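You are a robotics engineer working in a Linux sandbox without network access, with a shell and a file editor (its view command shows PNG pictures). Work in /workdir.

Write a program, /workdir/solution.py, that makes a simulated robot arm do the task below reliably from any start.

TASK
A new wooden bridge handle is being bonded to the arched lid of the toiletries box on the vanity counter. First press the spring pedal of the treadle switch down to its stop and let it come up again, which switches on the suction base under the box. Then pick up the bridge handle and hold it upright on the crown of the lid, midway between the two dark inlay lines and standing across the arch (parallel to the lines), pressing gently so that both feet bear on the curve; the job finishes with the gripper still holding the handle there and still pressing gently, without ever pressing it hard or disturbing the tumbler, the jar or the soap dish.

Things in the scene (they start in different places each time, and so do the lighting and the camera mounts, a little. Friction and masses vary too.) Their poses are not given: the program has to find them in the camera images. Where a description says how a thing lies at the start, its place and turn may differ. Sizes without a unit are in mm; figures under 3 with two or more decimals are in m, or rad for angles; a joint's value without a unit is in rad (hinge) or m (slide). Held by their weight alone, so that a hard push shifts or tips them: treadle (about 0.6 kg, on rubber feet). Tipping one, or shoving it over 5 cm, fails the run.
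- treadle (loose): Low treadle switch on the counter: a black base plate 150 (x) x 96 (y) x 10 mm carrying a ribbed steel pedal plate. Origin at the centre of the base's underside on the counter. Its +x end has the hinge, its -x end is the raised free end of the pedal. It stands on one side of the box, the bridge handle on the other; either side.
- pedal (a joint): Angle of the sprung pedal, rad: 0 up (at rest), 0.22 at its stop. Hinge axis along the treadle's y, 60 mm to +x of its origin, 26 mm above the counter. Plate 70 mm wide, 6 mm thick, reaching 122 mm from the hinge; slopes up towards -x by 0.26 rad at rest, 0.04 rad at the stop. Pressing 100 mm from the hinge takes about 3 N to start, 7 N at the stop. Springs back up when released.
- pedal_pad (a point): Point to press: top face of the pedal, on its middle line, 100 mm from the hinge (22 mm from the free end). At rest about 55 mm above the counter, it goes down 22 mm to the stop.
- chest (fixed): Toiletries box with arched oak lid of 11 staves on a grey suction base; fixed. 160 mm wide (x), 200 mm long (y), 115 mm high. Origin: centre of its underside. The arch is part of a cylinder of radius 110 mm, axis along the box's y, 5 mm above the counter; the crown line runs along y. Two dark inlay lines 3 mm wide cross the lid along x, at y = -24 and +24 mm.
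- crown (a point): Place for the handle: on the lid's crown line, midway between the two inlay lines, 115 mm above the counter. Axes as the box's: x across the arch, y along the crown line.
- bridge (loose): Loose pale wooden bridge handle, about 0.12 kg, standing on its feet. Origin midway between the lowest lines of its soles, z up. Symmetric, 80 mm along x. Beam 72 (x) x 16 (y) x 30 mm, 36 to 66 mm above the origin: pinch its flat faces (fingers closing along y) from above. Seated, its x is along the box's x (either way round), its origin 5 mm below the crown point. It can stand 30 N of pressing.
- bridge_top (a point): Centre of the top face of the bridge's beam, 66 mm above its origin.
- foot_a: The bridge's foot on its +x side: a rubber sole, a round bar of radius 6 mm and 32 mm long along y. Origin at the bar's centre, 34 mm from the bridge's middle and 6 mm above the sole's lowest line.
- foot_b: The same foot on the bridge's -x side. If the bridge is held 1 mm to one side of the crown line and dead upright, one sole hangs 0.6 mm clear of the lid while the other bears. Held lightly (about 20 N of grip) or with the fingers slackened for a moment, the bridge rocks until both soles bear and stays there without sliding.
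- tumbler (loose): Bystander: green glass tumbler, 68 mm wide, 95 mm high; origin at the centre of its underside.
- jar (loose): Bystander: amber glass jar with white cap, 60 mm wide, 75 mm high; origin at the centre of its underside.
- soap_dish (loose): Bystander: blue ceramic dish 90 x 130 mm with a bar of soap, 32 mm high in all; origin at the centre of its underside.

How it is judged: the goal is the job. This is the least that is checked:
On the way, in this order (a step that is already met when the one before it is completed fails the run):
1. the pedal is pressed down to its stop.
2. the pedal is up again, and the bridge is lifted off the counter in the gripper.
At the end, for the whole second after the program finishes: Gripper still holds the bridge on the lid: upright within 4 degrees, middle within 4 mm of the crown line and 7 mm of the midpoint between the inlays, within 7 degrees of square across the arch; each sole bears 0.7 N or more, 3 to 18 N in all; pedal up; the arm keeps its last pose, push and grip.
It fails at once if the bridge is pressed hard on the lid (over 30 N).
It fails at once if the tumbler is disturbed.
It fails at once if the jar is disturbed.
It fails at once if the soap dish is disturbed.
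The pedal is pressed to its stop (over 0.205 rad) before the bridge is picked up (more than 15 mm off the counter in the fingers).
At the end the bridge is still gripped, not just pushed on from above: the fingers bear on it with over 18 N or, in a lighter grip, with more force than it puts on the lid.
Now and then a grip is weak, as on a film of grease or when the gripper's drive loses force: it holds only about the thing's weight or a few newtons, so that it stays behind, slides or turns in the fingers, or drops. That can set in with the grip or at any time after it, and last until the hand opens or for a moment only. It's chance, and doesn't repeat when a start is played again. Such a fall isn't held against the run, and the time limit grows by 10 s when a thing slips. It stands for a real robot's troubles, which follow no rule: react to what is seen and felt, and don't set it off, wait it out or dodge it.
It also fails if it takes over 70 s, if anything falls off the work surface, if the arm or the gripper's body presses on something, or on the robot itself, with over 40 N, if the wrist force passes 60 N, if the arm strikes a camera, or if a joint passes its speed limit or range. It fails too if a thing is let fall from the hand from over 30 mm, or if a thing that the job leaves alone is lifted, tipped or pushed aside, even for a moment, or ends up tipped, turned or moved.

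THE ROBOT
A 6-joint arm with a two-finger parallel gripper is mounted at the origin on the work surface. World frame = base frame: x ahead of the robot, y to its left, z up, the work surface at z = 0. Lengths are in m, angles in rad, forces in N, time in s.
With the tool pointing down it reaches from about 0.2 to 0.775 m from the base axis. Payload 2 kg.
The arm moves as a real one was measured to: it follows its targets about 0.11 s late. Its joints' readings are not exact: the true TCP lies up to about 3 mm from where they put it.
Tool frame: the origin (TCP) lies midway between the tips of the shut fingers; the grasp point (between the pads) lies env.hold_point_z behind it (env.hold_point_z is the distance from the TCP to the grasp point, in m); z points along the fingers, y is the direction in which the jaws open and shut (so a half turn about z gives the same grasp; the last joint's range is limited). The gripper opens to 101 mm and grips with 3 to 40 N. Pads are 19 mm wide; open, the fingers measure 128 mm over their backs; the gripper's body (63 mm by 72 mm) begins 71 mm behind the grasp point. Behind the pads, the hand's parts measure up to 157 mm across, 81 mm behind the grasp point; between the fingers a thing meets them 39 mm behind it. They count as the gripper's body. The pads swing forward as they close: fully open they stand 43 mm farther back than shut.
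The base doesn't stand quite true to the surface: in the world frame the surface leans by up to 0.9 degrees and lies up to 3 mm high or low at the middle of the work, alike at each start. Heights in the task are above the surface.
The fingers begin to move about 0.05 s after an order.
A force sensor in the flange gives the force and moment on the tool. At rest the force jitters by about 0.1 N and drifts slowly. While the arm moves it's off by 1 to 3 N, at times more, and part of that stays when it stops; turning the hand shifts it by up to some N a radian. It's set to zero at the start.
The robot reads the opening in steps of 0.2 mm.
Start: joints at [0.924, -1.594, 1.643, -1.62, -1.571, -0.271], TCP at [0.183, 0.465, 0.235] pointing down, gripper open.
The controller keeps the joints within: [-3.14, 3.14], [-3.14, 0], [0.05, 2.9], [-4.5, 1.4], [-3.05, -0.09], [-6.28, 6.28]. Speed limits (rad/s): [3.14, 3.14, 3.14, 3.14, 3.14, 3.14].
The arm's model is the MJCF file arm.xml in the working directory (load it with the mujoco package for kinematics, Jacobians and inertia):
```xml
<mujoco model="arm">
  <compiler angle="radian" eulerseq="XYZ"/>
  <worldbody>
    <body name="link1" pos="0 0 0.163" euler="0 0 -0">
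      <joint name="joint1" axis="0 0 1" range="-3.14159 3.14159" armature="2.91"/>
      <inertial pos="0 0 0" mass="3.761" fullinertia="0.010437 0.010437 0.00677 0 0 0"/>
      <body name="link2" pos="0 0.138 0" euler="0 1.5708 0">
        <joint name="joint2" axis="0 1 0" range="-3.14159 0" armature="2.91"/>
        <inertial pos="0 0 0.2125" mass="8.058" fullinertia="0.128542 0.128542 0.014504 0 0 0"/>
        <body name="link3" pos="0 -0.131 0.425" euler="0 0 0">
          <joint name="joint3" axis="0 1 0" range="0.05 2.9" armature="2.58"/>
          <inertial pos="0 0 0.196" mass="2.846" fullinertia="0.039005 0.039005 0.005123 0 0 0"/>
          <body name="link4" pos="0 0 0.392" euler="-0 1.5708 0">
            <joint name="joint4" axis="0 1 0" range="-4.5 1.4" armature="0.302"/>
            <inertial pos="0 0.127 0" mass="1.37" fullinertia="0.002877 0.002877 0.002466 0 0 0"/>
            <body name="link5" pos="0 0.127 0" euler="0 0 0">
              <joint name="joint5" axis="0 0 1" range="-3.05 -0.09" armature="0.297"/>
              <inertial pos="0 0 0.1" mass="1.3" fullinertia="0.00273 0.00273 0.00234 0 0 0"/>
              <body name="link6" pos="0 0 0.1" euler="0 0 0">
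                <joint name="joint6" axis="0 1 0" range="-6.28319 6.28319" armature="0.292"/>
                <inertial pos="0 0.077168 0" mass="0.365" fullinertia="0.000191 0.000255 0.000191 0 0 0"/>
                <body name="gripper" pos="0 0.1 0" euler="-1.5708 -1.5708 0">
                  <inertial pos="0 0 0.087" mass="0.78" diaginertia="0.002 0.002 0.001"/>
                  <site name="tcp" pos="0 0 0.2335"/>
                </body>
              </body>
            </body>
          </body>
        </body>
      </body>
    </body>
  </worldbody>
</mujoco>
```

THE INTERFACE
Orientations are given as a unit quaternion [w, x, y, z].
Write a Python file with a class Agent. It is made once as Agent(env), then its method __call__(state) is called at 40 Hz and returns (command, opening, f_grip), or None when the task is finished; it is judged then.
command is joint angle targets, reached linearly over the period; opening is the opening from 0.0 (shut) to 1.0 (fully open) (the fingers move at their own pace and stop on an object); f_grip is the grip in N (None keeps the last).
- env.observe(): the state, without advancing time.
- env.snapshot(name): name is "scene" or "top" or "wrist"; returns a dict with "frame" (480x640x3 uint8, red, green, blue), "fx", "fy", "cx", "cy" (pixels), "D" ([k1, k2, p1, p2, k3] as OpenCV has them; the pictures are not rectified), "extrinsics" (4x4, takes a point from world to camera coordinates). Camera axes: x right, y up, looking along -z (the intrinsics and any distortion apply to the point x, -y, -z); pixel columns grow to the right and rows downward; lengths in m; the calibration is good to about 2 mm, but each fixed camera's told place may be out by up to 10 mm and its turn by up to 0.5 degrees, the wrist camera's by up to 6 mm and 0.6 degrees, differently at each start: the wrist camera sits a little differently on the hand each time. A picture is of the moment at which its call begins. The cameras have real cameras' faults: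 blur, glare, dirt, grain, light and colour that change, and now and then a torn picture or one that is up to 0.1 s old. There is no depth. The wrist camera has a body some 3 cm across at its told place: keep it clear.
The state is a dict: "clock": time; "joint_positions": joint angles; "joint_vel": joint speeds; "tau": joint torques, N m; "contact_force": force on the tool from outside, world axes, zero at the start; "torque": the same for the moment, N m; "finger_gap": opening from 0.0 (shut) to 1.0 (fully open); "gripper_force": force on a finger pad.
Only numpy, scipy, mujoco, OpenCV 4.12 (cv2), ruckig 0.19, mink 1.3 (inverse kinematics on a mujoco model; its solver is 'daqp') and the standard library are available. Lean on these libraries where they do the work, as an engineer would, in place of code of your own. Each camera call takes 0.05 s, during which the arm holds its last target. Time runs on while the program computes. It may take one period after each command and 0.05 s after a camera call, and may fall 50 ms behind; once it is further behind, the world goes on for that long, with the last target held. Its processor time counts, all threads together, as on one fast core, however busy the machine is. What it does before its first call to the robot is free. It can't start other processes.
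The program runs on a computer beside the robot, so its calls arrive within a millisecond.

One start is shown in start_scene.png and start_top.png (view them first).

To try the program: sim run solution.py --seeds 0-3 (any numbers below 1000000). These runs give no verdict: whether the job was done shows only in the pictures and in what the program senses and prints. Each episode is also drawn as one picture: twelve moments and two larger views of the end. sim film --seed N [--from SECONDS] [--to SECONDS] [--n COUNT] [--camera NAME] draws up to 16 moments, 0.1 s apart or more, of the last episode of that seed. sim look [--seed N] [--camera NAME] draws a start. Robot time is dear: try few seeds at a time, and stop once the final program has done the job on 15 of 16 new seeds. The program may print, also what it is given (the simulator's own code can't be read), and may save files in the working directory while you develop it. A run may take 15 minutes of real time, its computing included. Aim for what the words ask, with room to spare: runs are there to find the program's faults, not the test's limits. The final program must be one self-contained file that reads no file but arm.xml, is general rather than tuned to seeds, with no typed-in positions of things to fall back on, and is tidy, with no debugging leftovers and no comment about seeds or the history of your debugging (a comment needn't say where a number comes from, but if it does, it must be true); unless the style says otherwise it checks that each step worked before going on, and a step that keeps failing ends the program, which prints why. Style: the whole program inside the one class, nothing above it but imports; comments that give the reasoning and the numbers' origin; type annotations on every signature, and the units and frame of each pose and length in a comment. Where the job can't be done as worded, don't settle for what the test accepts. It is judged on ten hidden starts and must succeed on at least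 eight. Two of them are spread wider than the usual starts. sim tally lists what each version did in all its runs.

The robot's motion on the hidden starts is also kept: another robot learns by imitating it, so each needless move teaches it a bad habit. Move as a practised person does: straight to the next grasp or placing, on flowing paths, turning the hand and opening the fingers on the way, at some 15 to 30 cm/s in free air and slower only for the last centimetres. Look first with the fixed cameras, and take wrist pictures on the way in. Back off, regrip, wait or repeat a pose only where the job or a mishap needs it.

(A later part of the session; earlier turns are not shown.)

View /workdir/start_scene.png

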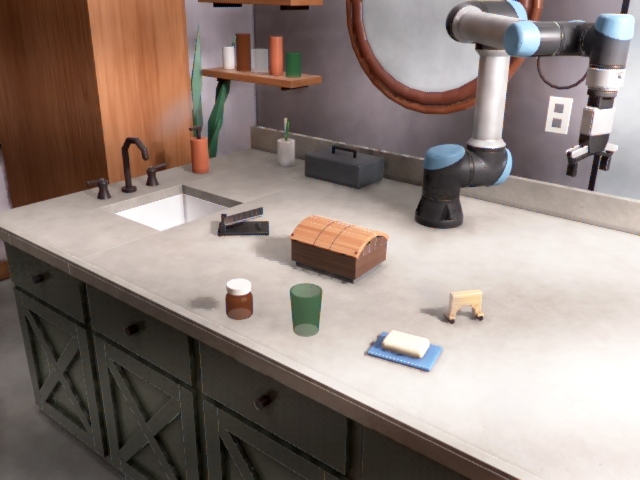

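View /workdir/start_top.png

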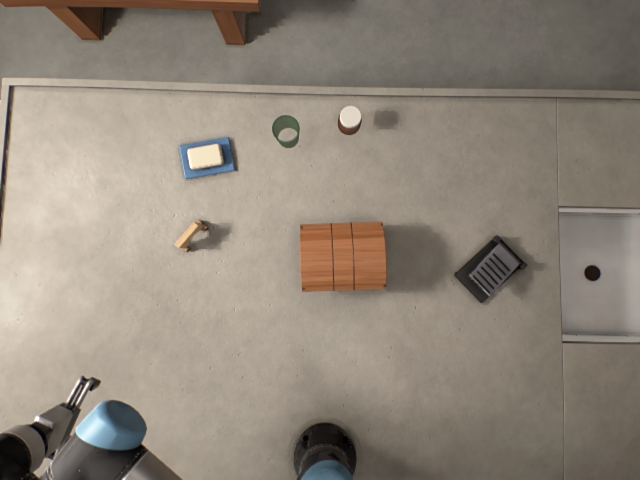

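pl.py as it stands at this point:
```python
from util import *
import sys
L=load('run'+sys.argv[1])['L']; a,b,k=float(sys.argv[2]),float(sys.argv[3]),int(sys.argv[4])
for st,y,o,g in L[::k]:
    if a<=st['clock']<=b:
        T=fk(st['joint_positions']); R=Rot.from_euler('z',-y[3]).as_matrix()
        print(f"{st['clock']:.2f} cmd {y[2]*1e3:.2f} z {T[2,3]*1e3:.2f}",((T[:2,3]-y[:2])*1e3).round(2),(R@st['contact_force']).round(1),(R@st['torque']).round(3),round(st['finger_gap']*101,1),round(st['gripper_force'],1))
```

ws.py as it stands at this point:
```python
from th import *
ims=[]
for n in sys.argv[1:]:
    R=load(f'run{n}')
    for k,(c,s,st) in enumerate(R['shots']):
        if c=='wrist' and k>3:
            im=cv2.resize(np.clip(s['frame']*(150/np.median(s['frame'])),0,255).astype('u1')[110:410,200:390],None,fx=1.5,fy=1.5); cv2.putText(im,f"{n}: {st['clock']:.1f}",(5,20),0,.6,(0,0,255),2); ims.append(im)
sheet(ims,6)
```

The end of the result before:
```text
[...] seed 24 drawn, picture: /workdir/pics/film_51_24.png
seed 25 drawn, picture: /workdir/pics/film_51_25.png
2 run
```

```bash
cd /workdir; python pl.py 25 19.4 29 10; echo; python pl.py 25 38 50 14; echo; python pl.py 24 40.2 41.4 6; python pl.py 24 42.7 45 4; sim film --seed 25 --from 20 --to 62 --n 16 --camera scene; python ws.py 24; cp $(ls -t pics/part* | head -1) pics/f.png
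```

View /workdir/pics/f.png

View /workdir/pics/w.png

```text
19.65 cmd 135.41 z 141.31 [-0.4   0.12] [0.2 0.2 0.9] [-0.007  0.017  0.   ] 44.0 0.0
19.90 cmd 92.43 z 117.39 [-1.73  0.39] [-0.2 -1.3  0.5] [-0.017  0.006 -0.007] 44.0 0.0
20.15 cmd 57.99 z 71.40 [-1.11  0.4 ] [-0.3  0.6  1.1] [-0.043  0.012  0.004] 44.0 0.0
20.40 cmd 49.45 z 54.41 [-0.03 -0.  ] [-0.3 -0.1  1.5] [-0.04   0.009 -0.008] 44.0 0.0
20.65 cmd 39.45 z 44.60 [-0.  0.] [0.1 0.2 1.1] [-0.027  0.004 -0.005] 44.0 0.0
20.90 cmd 29.45 z 34.62 [ 0.   -0.01] [-0.5  0.8  1. ] [-0.028  0.016 -0.006] 44.0 0.0
21.15 cmd 19.45 z 24.63 [ 0.01 -0.02] [-0.2  0.3  0.1] [-0.016  0.006 -0.006] 44.0 0.0
21.40 cmd 9.45 z 14.62 [ 0.01 -0.  ] [-0.4 -0.5 -0. ] [-0.007  0.005 -0.007] 44.0 0.0
21.65 cmd 1.00 z 4.66 [0. 0.] [0.5 0.2 0.1] [-0.014  0.005 -0.01 ] 44.0 0.0
21.90 cmd 0.87 z 0.91 [-0.02  0.03] [-0.3  0.   0.4] [-0.021  0.018 -0.006] 32.6 0.0
22.15 cmd 2.50 z 1.26 [ 0.35 -0.14] [-0.  -0.3  0.1] [-0.17   0.065 -0.002] 29.7 14.0
22.40 cmd 36.52 z 13.84 [-0.2   0.21] [ 0.1  1.1 -1.4] [ 0.233  0.005 -0.002] 30.0 2.1
22.65 cmd 104.47 z 68.48 [ 0.14 -0.19] [-0.7  1.3 -0.5] [-0.007  0.003 -0.005] 0.0 0.0
22.90 cmd 168.57 z 137.66 [ 6.43 -4.25] [-1.5 -0.6  0.5] [-0.044  0.068 -0.001] -0.0 0.0
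23.15 cmd 191.74 z 184.48 [ 26.07 -16.58] [-1.7 -0.6  1.1] [-0.067  0.116 -0.012] -0.0 0.0
23.40 cmd 191.81 z 192.28 [ 30.31 -19.27] [-1.3  1.6  0.3] [ 0.006  0.002 -0.009] -0.0 0.0
23.65 cmd 169.73 z 186.25 [ 19.01 -12.31] [-0.6 -0.2  1.5] [ 0.017 -0.12  -0.001] -0.0 0.0
23.90 cmd 106.20 z 141.32 [ 1.87 -1.57] [1.1 0.2 1.3] [ 0.005 -0.079 -0.002] -0.0 0.0
24.15 cmd 41.08 z 72.74 [ 0.22 -0.51] [-0.2 -0.7  0. ] [ 0.014  0.002 -0.013] -0.0 0.0
24.40 cmd 15.71 z 24.04 [-0.06  0.14] [-0.9  0.1 -0.8] [-0.009  0.002 -0.006] -0.0 0.0
24.65 cmd 15.28 z 15.39 [-0.03  0.08] [-0.7 -0.3  0.3] [ 0.001 -0.011 -0.015] 8.2 0.0
24.90 cmd 15.30 z 15.29 [ 0. -0.] [-0.6 -0.3  0.5] [-0.    -0.002 -0.012] 40.1 0.0
25.15 cmd 31.35 z 18.81 [-0.08  0.2 ] [-0.6  0.  -0.6] [-0.011 -0.006 -0.012] 44.0 0.0
25.40 cmd 88.78 z 56.53 [ 0.03 -0.1 ] [ 0.9 -0.4 -0.2] [ 0.014  0.002 -0.015] 44.0 0.0
25.65 cmd 135.68 z 115.88 [ 0.21 -0.49] [-0.7 -0.4  0.6] [-0.003  0.003 -0.006] 44.0 0.0
25.90 cmd 142.00 z 140.83 [ 0.1  -0.22] [1.  0.1 0.1] [-0.008  0.01  -0.006] 44.0 0.0
26.15 cmd 142.00 z 141.99 [ 0.02 -0.02] [-1.5  0.5  0.9] [-0.032 -0.001 -0.002] 44.0 0.0
26.40 cmd 142.00 z 142.00 [ 0.02 -0.02] [0.1 0.6 0.5] [-0.027  0.006  0.   ] 44.0 0.0
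26.65 cmd 142.00 z 142.00 [ 0.02 -0.01] [ 0.4  0.4 -1.3] [-0.022  0.001  0.004] 44.0 0.0
26.90 cmd 142.00 z 141.99 [0. 0.] [0.1 0.  0.4] [-0.028 -0.001 -0.001] 44.0 0.0
27.35 cmd 142.00 z 142.00 [ 0. -0.] [0.  0.3 0.3] [-0.027  0.012  0.005] 44.0 0.0
27.60 cmd 142.00 z 142.00 [-1.48  2.22] [ 0.1  0.9 -0.1] [-0.013  0.004  0.001] 51.7 0.0
27.85 cmd 142.00 z 142.22 [-14.08  20.45] [-0.5  0.7  0.9] [ 0.095 -0.021  0.006] 38.1 0.0
28.10 cmd 142.00 z 142.52 [-20.51  29.65] [-0.3  1.7  2.5] [-0.042 -0.002  0.003] 38.1 0.0
28.35 cmd 142.00 z 142.41 [-20.64  29.88] [-0.7  1.2 -0.7] [-0.048 -0.026 -0.008] 38.1 0.0
28.60 cmd 136.51 z 141.87 [-18.72  27.1 ] [-1.9  0.5  2.2] [-0.054 -0.068 -0.003] 38.1 0.0
28.85 cmd 99.97 z 120.52 [-5.77  8.22] [-1.1  0.3  0.5] [-0.111 -0.154 -0.007] 38.1 0.0

38.16 cmd 142.00 z 142.02 [-0.36  1.16] [ 0.1 -0.3 -0.2] [0.008 0.084 0.005] 38.1 0.0
38.56 cmd 126.00 z 138.48 [-0.92  0.22] [-1.   0.1  1.3] [-0.007 -0.007 -0.005] 44.0 0.0
38.91 cmd 63.91 z 83.89 [-1.57  0.42] [ 0.8 -0.7  1. ] [-0.024  0.03   0.004] 44.0 0.0
39.26 cmd 48.91 z 53.93 [-0.02 -0.  ] [-0.2  0.4  0.9] [-0.026  0.014 -0.004] 44.0 0.0
39.61 cmd 34.91 z 40.08 [ 0.01 -0.  ] [ 0.3 -0.8  0.6] [-0.016  0.028 -0.001] 44.0 0.0
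39.96 cmd 20.91 z 26.10 [ 0.02 -0.03] [-0.4 -0.1  0.8] [-0.01   0.002 -0.006] 44.0 0.0
40.31 cmd 6.91 z 12.07 [ 0.01 -0.01] [-0.5  0.7  0.6] [-0.014 -0.    -0.004] 44.0 0.0
40.66 cmd 1.33 z 1.54 [-0.05  0.05] [-0.   0.1  0.3] [-0.022  0.026  0.008] 41.9 0.0
41.01 cmd 4.14 z 1.79 [ 0.03 -0.1 ] [2.2 1.6 5.9] [ 0.271 -0.719  0.068] 29.7 35.0
41.36 cmd 69.93 z 36.90 [-0.14  0.17] [ 0.1 -0.3 -2.5] [ 0.021  0.009 -0.   ] 29.5 36.2
41.71 cmd 163.91 z 131.32 [ 0.84 -0.85] [-0.2  0.3 -1.6] [-0.005  0.024  0.001] 29.5 36.2
42.06 cmd 192.00 z 189.44 [ 4.45 -3.86] [ 0.1 -0.1 -2. ] [ 0.002  0.013 -0.004] 29.5 36.2
42.41 cmd 192.00 z 191.90 [ 4.52 -3.84] [-0.7  0.2 -0. ] [0.006 0.002 0.005] 29.5 36.2
42.76 cmd 192.00 z 191.91 [ 4.52 -3.84] [-1.3  1.2 -1.5] [-0.018 -0.011 -0.007] 29.5 36.2
43.11 cmd 192.00 z 191.91 [ 4.52 -3.84] [-0.9  0.4 -0.8] [-0.013 -0.007  0.005] 29.5 36.2
43.46 cmd 192.00 z 191.92 [ 4.53 -3.83] [ 0.8  1.2 -0. ] [-0.008 -0.02  -0.001] 29.5 36.2
43.81 cmd 192.00 z 191.91 [ 4.53 -3.83] [-0.6  1.3 -0.7] [-0.009 -0.024 -0.006] 29.5 36.2
44.16 cmd 192.00 z 191.93 [ 4.53 -3.84] [-1.1  0.4 -0.8] [-0.002 -0.038 -0.002] 29.5 36.2
44.51 cmd 192.00 z 191.92 [ 4.53 -3.83] [-0.9  1.3 -0.9] [ 0.007 -0.042 -0.019] 29.5 36.2
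44.86 cmd 192.00 z 191.94 [ 4.53 -3.84] [-0.7 -0.7 -1.2] [ 0.032 -0.031 -0.012] 29.5 36.2
45.21 cmd 192.00 z 191.94 [ 4.53 -3.84] [ 0.2  1.  -1. ] [ 0.032 -0.022 -0.013] 29.5 36.2
45.56 cmd 192.00 z 191.94 [ 4.52 -3.85] [-0.7  1.7 -1.8] [ 0.024 -0.007 -0.013] 29.5 36.2
45.91 cmd 169.11 z 185.50 [ 2.81 -2.49] [-1.3  0.4  0. ] [-0.002 -0.033 -0.018] 29.5 36.2
46.26 cmd 77.31 z 113.21 [ 0.24 -0.44] [-1.2 -0.  -0.5] [ 0.02   0.003 -0.011] 29.5 36.2
46.61 cmd 16.95 z 29.61 [-0.07  0.12] [ 0.5  0.1 -2. ] [0.012 0.015 0.002] 29.5 36.2
46.96 cmd 13.27 z 14.47 [-0.05  0.09] [-0.9 -0.1 -0.9] [ 0.008 -0.012 -0.002] 29.5 36.2
47.31 cmd 9.77 z 10.99 [-0.04  0.08] [-0.6 -0.2 -1. ] [ 0.024 -0.005 -0.014] 29.5 36.2
47.66 cmd 6.67 z 7.52 [-0.05  0.08] [-0.7 -0.4 -1.1] [ 0.027 -0.004 -0.004] 29.5 36.2
48.01 cmd 4.57 z 5.28 [-0.04  0.08] [-0.7 -0.4 -0.9] [0.026 0.002 0.001] 29.5 36.2
48.36 cmd 2.47 z 3.18 [-0.04  0.08] [-0.3 -0.5 -1.1] [ 0.045  0.01  -0.006] 29.5 36.2
48.71 cmd 0.82 z 1.22 [ 0.01 -0.03] [ 3.9 -1.8 12.4] [-0.71  -1.399  0.043] 29.5 38.1
49.06 cmd 16.88 z 4.34 [-0.11  0.2 ] [-0.2 -0.1  0.3] [-0.012  0.004 -0.007] 44.0 0.0
49.41 cmd 102.70 z 68.32 [ 0.2  -0.39] [-1.5  0.5 -0.4] [ 0.012 -0.    -0.01 ] 44.0 0.0
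49.76 cmd 141.95 z 136.68 [ 0.18 -0.33] [-2.4 -0.7  1.9] [ 0.012 -0.011 -0.019] 44.0 0.0

40.34 cmd 36.89 z 37.15 [-0.1   0.05] [-3.1  3.  -0.1] [ 0.017  0.037 -0.072] 26.6 0.0
40.49 cmd 36.89 z 37.02 [0.07 0.01] [-1.1  1.8  5.6] [-0.451 -0.55  -0.045] 15.4 25.9
40.74 cmd 38.52 z 37.04 [0.05 0.03] [-1.9  2.1  3.3] [-0.343 -0.305 -0.063] 15.4 25.6
40.89 cmd 52.96 z 40.36 [-0.26  0.13] [-3.2  3.1 -2.7] [ 0.018  0.016 -0.08 ] 15.2 26.0
41.04 cmd 84.97 z 57.53 [-0.22  0.11] [-3.7  2.5 -1.7] [ 0.022  0.021 -0.084] 15.2 26.0
41.19 cmd 125.97 z 91.03 [-0.56  0.07] [-2.8  4.2 -1.3] [ 0.019  0.01  -0.085] 15.2 26.0
41.34 cmd 159.56 z 130.85 [-9.06  1.67] [-3.8  2.8 -0.3] [-0.003 -0.085 -0.07 ] 15.2 26.0
42.79 cmd 160.08 z 160.74 [-0.3   0.29] [-2.9  3.2 -1.2] [ 0.028  0.05  -0.091] 15.2 26.0
42.89 cmd 155.85 z 160.10 [-0.18  1.29] [-3.2  2.7 -0.6] [ 0.001  0.042 -0.078] 15.2 26.0
42.99 cmd 151.13 z 156.85 [-0.21  1.79] [-2.7  2.5 -1.1] [ 0.013  0.028 -0.067] 15.2 26.0
43.09 cmd 149.72 z 152.43 [-0.18  0.9 ] [-3.2  2.7 -1.9] [ 0.037  0.032 -0.075] 15.2 26.0
43.24 cmd 148.97 z 149.75 [-0.06  0.19] [-3.2  3.2 -1.6] [ 0.039  0.037 -0.081] 15.2 26.0
43.34 cmd 147.97 z 149.08 [-0.04  0.07] [-3.1  3.3 -1.7] [ 0.028  0.024 -0.085] 15.2 26.0
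43.44 cmd 146.97 z 148.15 [-0.06  0.03] [-3.   3.4 -1.2] [ 0.023  0.03  -0.078] 15.2 26.0
43.54 cmd 146.19 z 147.17 [-0.04  0.02] [-3.6  3.3  2. ] [-0.04   0.064 -0.095] 15.2 26.6
43.64 cmd 146.13 z 146.72 [ 0.23 -0.06] [-2.6  2.6  5.5] [-0.087 -0.099 -0.082] 15.8 9.0
43.74 cmd 146.18 z 146.69 [ 0.31 -0.09] [-2.6  2.6  6.4] [-0.131 -0.287 -0.078] 15.8 8.9
43.84 cmd 146.22 z 146.71 [ 0.33 -0.08] [-2.7  2.9  5.7] [-0.091 -0.152 -0.082] 15.8 8.8
43.94 cmd 146.23 z 146.72 [ 0.33 -0.1 ] [-3.3  3.   5.1] [-0.038 -0.028 -0.089] 15.8 8.7
44.04 cmd 146.23 z 146.72 [ 0.32 -0.09] [-3.4  2.8  5.1] [-0.028  0.027 -0.081] 15.8 8.7
44.14 cmd 146.16 z 146.84 [ 0.37 -0.1 ] [-2.8  2.8  6.7] [-0.099 -0.125 -0.078] 15.2 28.9
44.24 cmd 146.11 z 146.82 [ 0.4  -0.11] [-2.8  2.6  7.5] [-0.109 -0.169 -0.077] 15.2 29.0
44.34 cmd 146.07 z 146.81 [ 0.43 -0.12] [-2.8  2.6  7.8] [-0.113 -0.166 -0.083] 15.2 29.0
44.44 cmd 146.05 z 146.81 [ 0.45 -0.12] [-3.1  2.5  7.9] [-0.101 -0.141 -0.072] 15.2 29.1
44.54 cmd 146.04 z 146.81 [ 0.47 -0.14] [-3.   2.6  8.2] [-0.096 -0.112 -0.075] 15.2 29.1
44.64 cmd 146.02 z 146.80 [ 0.48 -0.14] [-3.3  2.6  8.2] [-0.087 -0.071 -0.077] 15.2 29.1
44.74 cmd 146.02 z 146.79 [ 0.48 -0.13] [-3.1  2.6  8.3] [-0.072 -0.053 -0.075] 15.2 29.1
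44.84 cmd 146.02 z 146.79 [ 0.47 -0.13] [-3.2  2.9  8.4] [-0.07  -0.051 -0.076] 15.2 29.2
picture: /workdir/pics/part_2_25.png
```

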